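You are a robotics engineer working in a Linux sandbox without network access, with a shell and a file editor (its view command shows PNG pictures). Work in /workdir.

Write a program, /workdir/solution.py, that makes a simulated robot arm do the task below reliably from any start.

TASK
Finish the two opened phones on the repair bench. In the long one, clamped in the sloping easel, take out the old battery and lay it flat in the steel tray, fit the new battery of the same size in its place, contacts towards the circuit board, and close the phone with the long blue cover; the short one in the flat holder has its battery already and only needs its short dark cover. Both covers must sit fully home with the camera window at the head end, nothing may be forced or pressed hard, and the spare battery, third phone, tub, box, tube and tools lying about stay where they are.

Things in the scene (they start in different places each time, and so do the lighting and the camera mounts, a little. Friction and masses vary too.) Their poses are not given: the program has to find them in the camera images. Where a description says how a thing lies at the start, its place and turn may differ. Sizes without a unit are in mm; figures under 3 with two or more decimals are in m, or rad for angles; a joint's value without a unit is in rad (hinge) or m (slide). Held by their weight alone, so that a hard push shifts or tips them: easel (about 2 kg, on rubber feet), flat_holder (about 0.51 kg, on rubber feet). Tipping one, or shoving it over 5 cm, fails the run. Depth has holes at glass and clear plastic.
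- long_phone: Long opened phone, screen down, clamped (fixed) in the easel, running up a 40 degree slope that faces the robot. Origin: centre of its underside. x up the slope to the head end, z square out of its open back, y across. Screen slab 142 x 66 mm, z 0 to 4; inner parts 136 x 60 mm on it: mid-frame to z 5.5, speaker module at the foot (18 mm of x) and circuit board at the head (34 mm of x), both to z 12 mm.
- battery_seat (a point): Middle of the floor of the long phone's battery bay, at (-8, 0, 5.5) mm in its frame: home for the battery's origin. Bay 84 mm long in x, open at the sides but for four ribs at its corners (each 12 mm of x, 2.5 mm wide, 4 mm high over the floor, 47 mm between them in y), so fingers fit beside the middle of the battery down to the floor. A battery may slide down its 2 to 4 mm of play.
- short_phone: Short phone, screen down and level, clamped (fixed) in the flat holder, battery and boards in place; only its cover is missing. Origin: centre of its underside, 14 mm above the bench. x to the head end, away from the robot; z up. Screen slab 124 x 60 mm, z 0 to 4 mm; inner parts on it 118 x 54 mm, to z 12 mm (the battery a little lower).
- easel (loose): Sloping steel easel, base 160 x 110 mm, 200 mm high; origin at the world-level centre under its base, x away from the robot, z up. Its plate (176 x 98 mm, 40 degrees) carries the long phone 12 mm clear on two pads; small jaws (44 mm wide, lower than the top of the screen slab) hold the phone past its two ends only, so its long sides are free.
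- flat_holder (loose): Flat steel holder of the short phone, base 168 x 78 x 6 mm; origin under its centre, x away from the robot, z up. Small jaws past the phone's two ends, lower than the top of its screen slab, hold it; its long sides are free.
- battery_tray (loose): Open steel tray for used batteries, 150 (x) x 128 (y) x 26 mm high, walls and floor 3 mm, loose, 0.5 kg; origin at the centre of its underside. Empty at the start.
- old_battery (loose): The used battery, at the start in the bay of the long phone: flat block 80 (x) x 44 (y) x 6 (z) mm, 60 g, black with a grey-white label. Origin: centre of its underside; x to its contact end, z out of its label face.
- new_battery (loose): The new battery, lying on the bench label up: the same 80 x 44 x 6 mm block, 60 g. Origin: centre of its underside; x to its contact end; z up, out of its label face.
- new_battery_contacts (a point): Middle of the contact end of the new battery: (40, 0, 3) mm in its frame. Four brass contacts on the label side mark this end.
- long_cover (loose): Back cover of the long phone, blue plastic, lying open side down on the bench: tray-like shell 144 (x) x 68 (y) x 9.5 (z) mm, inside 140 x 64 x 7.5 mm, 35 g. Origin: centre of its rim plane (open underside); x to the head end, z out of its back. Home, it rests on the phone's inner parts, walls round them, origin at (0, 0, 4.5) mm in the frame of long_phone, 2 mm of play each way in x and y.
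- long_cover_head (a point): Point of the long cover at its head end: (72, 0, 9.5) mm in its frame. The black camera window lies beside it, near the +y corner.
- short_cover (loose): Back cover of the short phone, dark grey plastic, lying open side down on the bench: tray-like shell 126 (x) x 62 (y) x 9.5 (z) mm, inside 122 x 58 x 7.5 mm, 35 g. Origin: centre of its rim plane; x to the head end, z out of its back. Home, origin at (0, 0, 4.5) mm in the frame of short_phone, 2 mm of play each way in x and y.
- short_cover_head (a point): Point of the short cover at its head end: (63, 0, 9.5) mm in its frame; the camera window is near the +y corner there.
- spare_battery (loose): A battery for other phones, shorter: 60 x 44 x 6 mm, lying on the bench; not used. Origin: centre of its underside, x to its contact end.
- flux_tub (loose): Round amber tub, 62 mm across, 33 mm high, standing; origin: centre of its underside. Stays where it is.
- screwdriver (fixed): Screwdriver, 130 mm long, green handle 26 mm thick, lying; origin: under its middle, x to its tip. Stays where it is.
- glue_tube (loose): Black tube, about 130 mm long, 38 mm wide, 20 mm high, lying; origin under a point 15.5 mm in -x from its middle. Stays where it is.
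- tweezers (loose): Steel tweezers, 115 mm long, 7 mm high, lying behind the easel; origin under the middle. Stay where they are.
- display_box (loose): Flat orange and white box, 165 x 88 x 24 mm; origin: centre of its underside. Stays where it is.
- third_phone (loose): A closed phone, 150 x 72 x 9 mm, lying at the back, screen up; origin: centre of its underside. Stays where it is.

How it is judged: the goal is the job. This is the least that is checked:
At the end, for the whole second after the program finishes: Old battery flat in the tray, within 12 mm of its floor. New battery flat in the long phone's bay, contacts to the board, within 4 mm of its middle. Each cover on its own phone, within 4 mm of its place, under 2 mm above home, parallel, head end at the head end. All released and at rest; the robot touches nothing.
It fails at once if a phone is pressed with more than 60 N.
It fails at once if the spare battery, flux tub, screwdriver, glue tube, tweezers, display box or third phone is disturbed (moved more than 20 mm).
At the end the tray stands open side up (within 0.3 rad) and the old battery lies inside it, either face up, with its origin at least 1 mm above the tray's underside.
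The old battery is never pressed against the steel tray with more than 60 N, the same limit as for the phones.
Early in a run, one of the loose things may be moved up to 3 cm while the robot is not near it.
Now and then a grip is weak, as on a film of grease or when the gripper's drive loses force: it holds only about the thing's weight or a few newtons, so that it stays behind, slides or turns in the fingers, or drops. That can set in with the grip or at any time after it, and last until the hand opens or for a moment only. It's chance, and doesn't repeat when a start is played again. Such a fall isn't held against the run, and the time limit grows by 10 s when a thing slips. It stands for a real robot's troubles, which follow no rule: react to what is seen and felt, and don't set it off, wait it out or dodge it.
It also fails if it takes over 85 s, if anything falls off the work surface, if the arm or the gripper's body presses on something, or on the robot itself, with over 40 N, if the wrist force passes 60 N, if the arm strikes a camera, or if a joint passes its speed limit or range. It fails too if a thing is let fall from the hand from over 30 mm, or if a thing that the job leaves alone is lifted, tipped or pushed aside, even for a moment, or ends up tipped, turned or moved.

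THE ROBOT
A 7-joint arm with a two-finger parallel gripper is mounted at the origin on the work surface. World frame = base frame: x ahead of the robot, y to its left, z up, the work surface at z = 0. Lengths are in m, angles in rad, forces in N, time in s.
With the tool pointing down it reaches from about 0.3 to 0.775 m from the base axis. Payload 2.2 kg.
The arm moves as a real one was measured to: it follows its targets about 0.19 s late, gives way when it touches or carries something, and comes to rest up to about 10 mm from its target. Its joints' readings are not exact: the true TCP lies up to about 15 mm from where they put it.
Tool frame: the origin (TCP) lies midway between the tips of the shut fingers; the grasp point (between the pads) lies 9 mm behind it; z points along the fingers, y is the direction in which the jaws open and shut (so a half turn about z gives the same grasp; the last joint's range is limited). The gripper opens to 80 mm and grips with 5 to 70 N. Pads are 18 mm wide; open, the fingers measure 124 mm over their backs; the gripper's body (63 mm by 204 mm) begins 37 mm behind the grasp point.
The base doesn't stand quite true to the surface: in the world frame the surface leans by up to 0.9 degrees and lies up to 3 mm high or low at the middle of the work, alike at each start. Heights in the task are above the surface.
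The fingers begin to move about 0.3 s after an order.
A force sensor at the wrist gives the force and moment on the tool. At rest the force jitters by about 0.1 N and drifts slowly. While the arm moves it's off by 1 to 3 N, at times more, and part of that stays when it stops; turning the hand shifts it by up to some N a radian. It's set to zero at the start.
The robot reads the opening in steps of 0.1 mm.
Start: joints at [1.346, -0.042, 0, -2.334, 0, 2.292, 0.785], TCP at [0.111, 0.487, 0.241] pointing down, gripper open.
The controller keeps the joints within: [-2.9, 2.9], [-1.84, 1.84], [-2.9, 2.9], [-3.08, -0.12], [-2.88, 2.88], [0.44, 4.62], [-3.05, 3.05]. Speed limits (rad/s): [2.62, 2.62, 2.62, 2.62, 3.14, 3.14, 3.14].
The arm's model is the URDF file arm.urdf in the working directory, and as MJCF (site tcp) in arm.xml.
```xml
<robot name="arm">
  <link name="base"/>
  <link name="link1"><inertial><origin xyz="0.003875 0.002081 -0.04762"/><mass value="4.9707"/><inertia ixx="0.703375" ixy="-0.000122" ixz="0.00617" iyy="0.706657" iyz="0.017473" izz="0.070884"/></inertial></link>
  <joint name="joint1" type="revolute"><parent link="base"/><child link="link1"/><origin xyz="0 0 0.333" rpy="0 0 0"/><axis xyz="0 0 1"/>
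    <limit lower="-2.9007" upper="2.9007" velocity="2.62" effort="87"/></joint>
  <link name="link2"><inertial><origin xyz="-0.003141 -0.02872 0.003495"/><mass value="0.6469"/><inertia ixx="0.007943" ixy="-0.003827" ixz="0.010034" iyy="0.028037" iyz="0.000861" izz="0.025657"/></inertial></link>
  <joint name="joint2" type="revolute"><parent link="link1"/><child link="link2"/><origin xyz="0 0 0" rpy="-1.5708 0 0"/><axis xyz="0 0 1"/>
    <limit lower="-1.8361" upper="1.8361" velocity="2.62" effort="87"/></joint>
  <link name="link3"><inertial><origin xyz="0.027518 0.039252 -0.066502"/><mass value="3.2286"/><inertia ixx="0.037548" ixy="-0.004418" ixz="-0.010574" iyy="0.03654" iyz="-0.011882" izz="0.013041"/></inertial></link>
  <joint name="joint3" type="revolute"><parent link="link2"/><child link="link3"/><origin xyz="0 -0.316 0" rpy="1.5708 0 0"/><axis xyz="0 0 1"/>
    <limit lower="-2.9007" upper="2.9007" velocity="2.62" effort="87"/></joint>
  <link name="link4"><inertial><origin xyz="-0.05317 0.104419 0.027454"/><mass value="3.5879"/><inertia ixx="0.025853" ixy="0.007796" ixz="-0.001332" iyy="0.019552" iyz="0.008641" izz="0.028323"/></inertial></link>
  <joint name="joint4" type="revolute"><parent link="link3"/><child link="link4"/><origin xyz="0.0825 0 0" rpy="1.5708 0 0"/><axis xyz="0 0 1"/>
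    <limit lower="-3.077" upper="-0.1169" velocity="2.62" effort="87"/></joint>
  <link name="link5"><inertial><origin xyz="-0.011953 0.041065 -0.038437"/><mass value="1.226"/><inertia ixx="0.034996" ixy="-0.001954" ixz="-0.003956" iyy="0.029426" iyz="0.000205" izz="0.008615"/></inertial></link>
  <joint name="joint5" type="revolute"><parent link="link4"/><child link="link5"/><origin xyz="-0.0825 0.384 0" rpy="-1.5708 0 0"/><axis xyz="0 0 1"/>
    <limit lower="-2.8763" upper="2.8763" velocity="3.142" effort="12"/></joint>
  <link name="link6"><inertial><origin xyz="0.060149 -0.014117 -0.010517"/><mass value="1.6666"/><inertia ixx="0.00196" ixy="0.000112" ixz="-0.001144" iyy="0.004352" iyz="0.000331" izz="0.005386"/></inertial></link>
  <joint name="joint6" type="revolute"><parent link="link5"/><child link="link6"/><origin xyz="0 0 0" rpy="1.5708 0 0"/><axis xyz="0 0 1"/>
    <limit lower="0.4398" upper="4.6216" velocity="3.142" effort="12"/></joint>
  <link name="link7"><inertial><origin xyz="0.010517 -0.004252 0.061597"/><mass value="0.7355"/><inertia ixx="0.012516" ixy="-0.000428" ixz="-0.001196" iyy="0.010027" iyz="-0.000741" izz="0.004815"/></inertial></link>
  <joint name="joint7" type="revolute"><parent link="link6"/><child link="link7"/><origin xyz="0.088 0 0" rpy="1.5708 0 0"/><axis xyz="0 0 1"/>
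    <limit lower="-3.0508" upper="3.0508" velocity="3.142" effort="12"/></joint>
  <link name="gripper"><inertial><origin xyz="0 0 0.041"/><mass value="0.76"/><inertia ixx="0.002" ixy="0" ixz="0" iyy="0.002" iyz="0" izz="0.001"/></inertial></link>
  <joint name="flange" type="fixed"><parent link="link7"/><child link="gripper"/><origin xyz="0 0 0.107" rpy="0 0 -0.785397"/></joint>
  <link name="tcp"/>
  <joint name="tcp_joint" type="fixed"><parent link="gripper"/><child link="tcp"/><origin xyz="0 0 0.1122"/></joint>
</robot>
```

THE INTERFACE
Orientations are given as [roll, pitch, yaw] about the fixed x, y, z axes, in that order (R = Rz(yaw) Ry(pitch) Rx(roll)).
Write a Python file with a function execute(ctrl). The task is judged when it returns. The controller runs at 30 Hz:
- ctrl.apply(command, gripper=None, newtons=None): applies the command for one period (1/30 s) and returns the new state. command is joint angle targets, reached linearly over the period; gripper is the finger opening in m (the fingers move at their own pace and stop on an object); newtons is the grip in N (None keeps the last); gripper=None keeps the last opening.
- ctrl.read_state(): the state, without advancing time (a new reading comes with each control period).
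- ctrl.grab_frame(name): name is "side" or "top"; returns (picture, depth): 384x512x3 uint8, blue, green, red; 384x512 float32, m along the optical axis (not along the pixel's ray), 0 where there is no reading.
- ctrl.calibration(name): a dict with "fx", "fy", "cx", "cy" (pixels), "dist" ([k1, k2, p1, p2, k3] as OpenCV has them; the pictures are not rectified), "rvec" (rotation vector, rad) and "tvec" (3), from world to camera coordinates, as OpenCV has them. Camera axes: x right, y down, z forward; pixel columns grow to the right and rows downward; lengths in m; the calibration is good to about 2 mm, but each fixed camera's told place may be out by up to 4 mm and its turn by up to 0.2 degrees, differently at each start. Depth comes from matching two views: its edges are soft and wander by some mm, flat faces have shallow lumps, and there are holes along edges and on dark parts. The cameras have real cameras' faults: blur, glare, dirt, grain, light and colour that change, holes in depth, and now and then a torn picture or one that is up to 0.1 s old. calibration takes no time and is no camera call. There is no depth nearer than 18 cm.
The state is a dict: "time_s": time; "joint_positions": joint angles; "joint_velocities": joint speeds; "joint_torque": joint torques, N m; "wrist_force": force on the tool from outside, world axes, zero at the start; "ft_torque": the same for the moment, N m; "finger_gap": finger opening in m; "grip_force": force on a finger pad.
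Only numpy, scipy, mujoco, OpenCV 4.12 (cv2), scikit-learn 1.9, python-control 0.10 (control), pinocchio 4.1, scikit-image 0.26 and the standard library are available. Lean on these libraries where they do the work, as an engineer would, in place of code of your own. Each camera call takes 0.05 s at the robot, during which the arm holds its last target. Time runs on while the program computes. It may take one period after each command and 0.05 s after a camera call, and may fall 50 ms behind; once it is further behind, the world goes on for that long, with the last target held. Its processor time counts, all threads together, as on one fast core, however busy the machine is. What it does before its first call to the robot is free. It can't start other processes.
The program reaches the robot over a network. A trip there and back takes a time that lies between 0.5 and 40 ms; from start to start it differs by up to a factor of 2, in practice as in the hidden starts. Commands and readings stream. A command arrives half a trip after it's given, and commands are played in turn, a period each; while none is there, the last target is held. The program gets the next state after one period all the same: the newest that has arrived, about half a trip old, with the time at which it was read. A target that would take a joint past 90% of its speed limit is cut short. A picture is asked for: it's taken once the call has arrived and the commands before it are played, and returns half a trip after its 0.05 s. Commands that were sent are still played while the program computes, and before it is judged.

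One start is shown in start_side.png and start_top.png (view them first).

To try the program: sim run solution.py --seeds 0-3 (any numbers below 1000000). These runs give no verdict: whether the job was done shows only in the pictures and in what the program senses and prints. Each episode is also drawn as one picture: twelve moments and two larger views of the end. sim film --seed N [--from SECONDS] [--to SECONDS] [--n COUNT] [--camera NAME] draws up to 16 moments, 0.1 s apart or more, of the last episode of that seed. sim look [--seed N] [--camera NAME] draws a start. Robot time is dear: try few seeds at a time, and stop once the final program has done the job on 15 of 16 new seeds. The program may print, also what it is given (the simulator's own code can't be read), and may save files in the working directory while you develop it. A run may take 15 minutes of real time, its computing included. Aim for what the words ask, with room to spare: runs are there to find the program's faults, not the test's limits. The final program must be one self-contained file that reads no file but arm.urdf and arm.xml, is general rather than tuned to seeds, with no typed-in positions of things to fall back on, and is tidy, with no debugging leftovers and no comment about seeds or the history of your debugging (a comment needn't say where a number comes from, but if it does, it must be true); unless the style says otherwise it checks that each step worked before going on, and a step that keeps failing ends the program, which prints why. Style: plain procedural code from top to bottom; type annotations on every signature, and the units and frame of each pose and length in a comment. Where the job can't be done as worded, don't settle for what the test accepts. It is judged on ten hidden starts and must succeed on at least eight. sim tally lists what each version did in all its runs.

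View /workdir/start_side.png

View /workdir/start_top.png

```bash
cd /workdir; ls -la; cat arm.xml; sim --help; nproc; python -V
```

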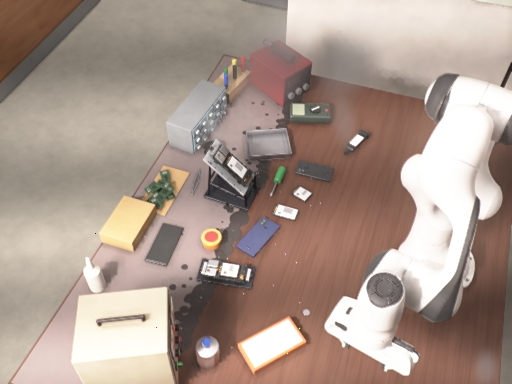

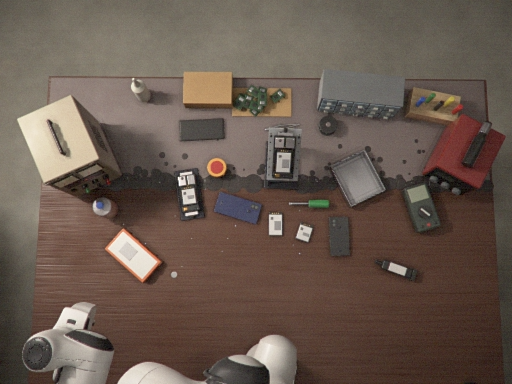

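```text
total 540
drwxr-xr-x  3 agent agent   4096 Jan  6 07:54 .
drwxr-xr-x 23 root  root    4096 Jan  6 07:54 ..
-rw-r--r--  1 agent agent   3568 Jan  1  1970 arm.urdf
-rw-r--r--  1 agent agent   2538 Jan  1  1970 arm.xml
drwxr-xr-x  2 agent agent   4096 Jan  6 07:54 pics
-rw-r--r--  1 agent agent 219580 Jan  1  1970 start_side.png
-rw-r--r--  1 agent agent 308977 Jan  1  1970 start_top.png
<mujoco model="arm">
  <compiler angle="radian" eulerseq="XYZ"/>
  <worldbody>
    <body name="link1" pos="0 0 0.333" euler="0 0 0">
      <joint name="joint1" axis="0 0 1" range="-2.9007 2.9007" armature="0.175"/>
      <inertial pos="0.003875 0.002081 -0.04762" mass="4.9707" fullinertia="0.703375 0.706657 0.070884 -0.000122 0.00617 0.017473"/>
      <body name="link2" pos="0 0 0" euler="-1.5708 0 0">
        <joint name="joint2" axis="0 0 1" range="-1.8361 1.8361" armature="0.14"/>
        <inertial pos="-0.003141 -0.02872 0.003495" mass="0.6469" fullinertia="0.007943 0.028037 0.025657 -0.003827 0.010034 0.000861"/>
        <body name="link3" pos="0 -0.316 0" euler="1.5708 0 0">
          <joint name="joint3" axis="0 0 1" range="-2.9007 2.9007" armature="0.111"/>
          <inertial pos="0.027518 0.039252 -0.066502" mass="3.2286" fullinertia="0.037548 0.03654 0.013041 -0.004418 -0.010574 -0.011882"/>
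          <body name="link4" pos="0.0825 0 0" euler="1.5708 0 0">
            <joint name="joint4" axis="0 0 1" range="-3.077 -0.1169" armature="0.136"/>
            <inertial pos="-0.05317 0.104419 0.027454" mass="3.5879" fullinertia="0.025853 0.019552 0.028323 0.007796 -0.001332 0.008641"/>
            <body name="link5" pos="-0.0825 0.384 0" euler="-1.5708 0 0">
              <joint name="joint5" axis="0 0 1" range="-2.8763 2.8763" armature="0.0451"/>
              <inertial pos="-0.011953 0.041065 -0.038437" mass="1.226" fullinertia="0.034996 0.029426 0.008615 -0.001954 -0.003956 0.000205"/>
              <body name="link6" pos="0 0 0" euler="1.5708 0 0">
                <joint name="joint6" axis="0 0 1" range="0.4398 4.6216" armature="0.0313"/>
                <inertial pos="0.060149 -0.014117 -0.010517" mass="1.6666" fullinertia="0.00196 0.004352 0.005386 0.000112 -0.001144 0.000331"/>
                <body name="link7" pos="0.088 0 0" euler="1.5708 0 0">
                  <joint name="joint7" axis="0 0 1" range="-3.0508 3.0508" armature="0.0281"/>
                  <inertial pos="0.010517 -0.004252 0.061597" mass="0.7355" fullinertia="0.012516 0.010027 0.004815 -0.000428 -0.001196 -0.000741"/>
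                  <body name="gripper" pos="0 0 0.107" euler="0 0 -0.785397">
                    <inertial pos="0 0 0.041" mass="0.76" diaginertia="0.002 0.002 0.001"/>
                    <site name="tcp" pos="0 0 0.1122"/>
                  </body>
                </body>
              </body>
            </body>
          </body>
        </body>
      </body>
    </body>
  </worldbody>
</mujoco>usage: sim [-h] {run,look,film,tally} ...

positional arguments:
  {run,look,film,tally}

options:
  -h, --help            show this help message and exit
4
Python 3.13.15
```

```bash
cd /workdir; for c in run look film tally; do sim $c --help; done; ls pics; sim tally
python -c "
import cv2
for n in ['top','side']:
    a=cv2.imread(f'start_{n}.png'); 
    c=a[100:300,150:420] if n=='top' else a[110:310,150:400]
    cv2.imwrite(f'/tmp/{n}.png',cv2.resize(c,None,fx=5,fy=5,interpolation=cv2.INTER_CUBIC))
"
```

View /tmp/top.png

View /tmp/side.png

```text
usage: sim run [-h] [--seeds SEEDS] [--film] program

positional arguments:
  program

options:
  -h, --help     show this help message and exit
  --seeds SEEDS
  --film
usage: sim look [-h] [--seed SEED] [--camera CAMERA]

options:
  -h, --help       show this help message and exit
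  --seed SEED
  --camera CAMERA
usage: sim film [-h] [--seed SEED] [--from START] [--to STOP] [--n N]
                [--camera CAMERA]

options:
  -h, --help       show this help message and exit
  --seed SEED
  --from START
  --to STOP
  --n N
  --camera CAMERA
usage: sim tally [-h] [program]

positional arguments:
  program

options:
  -h, --help  show this help message and exit
no runs yet
```

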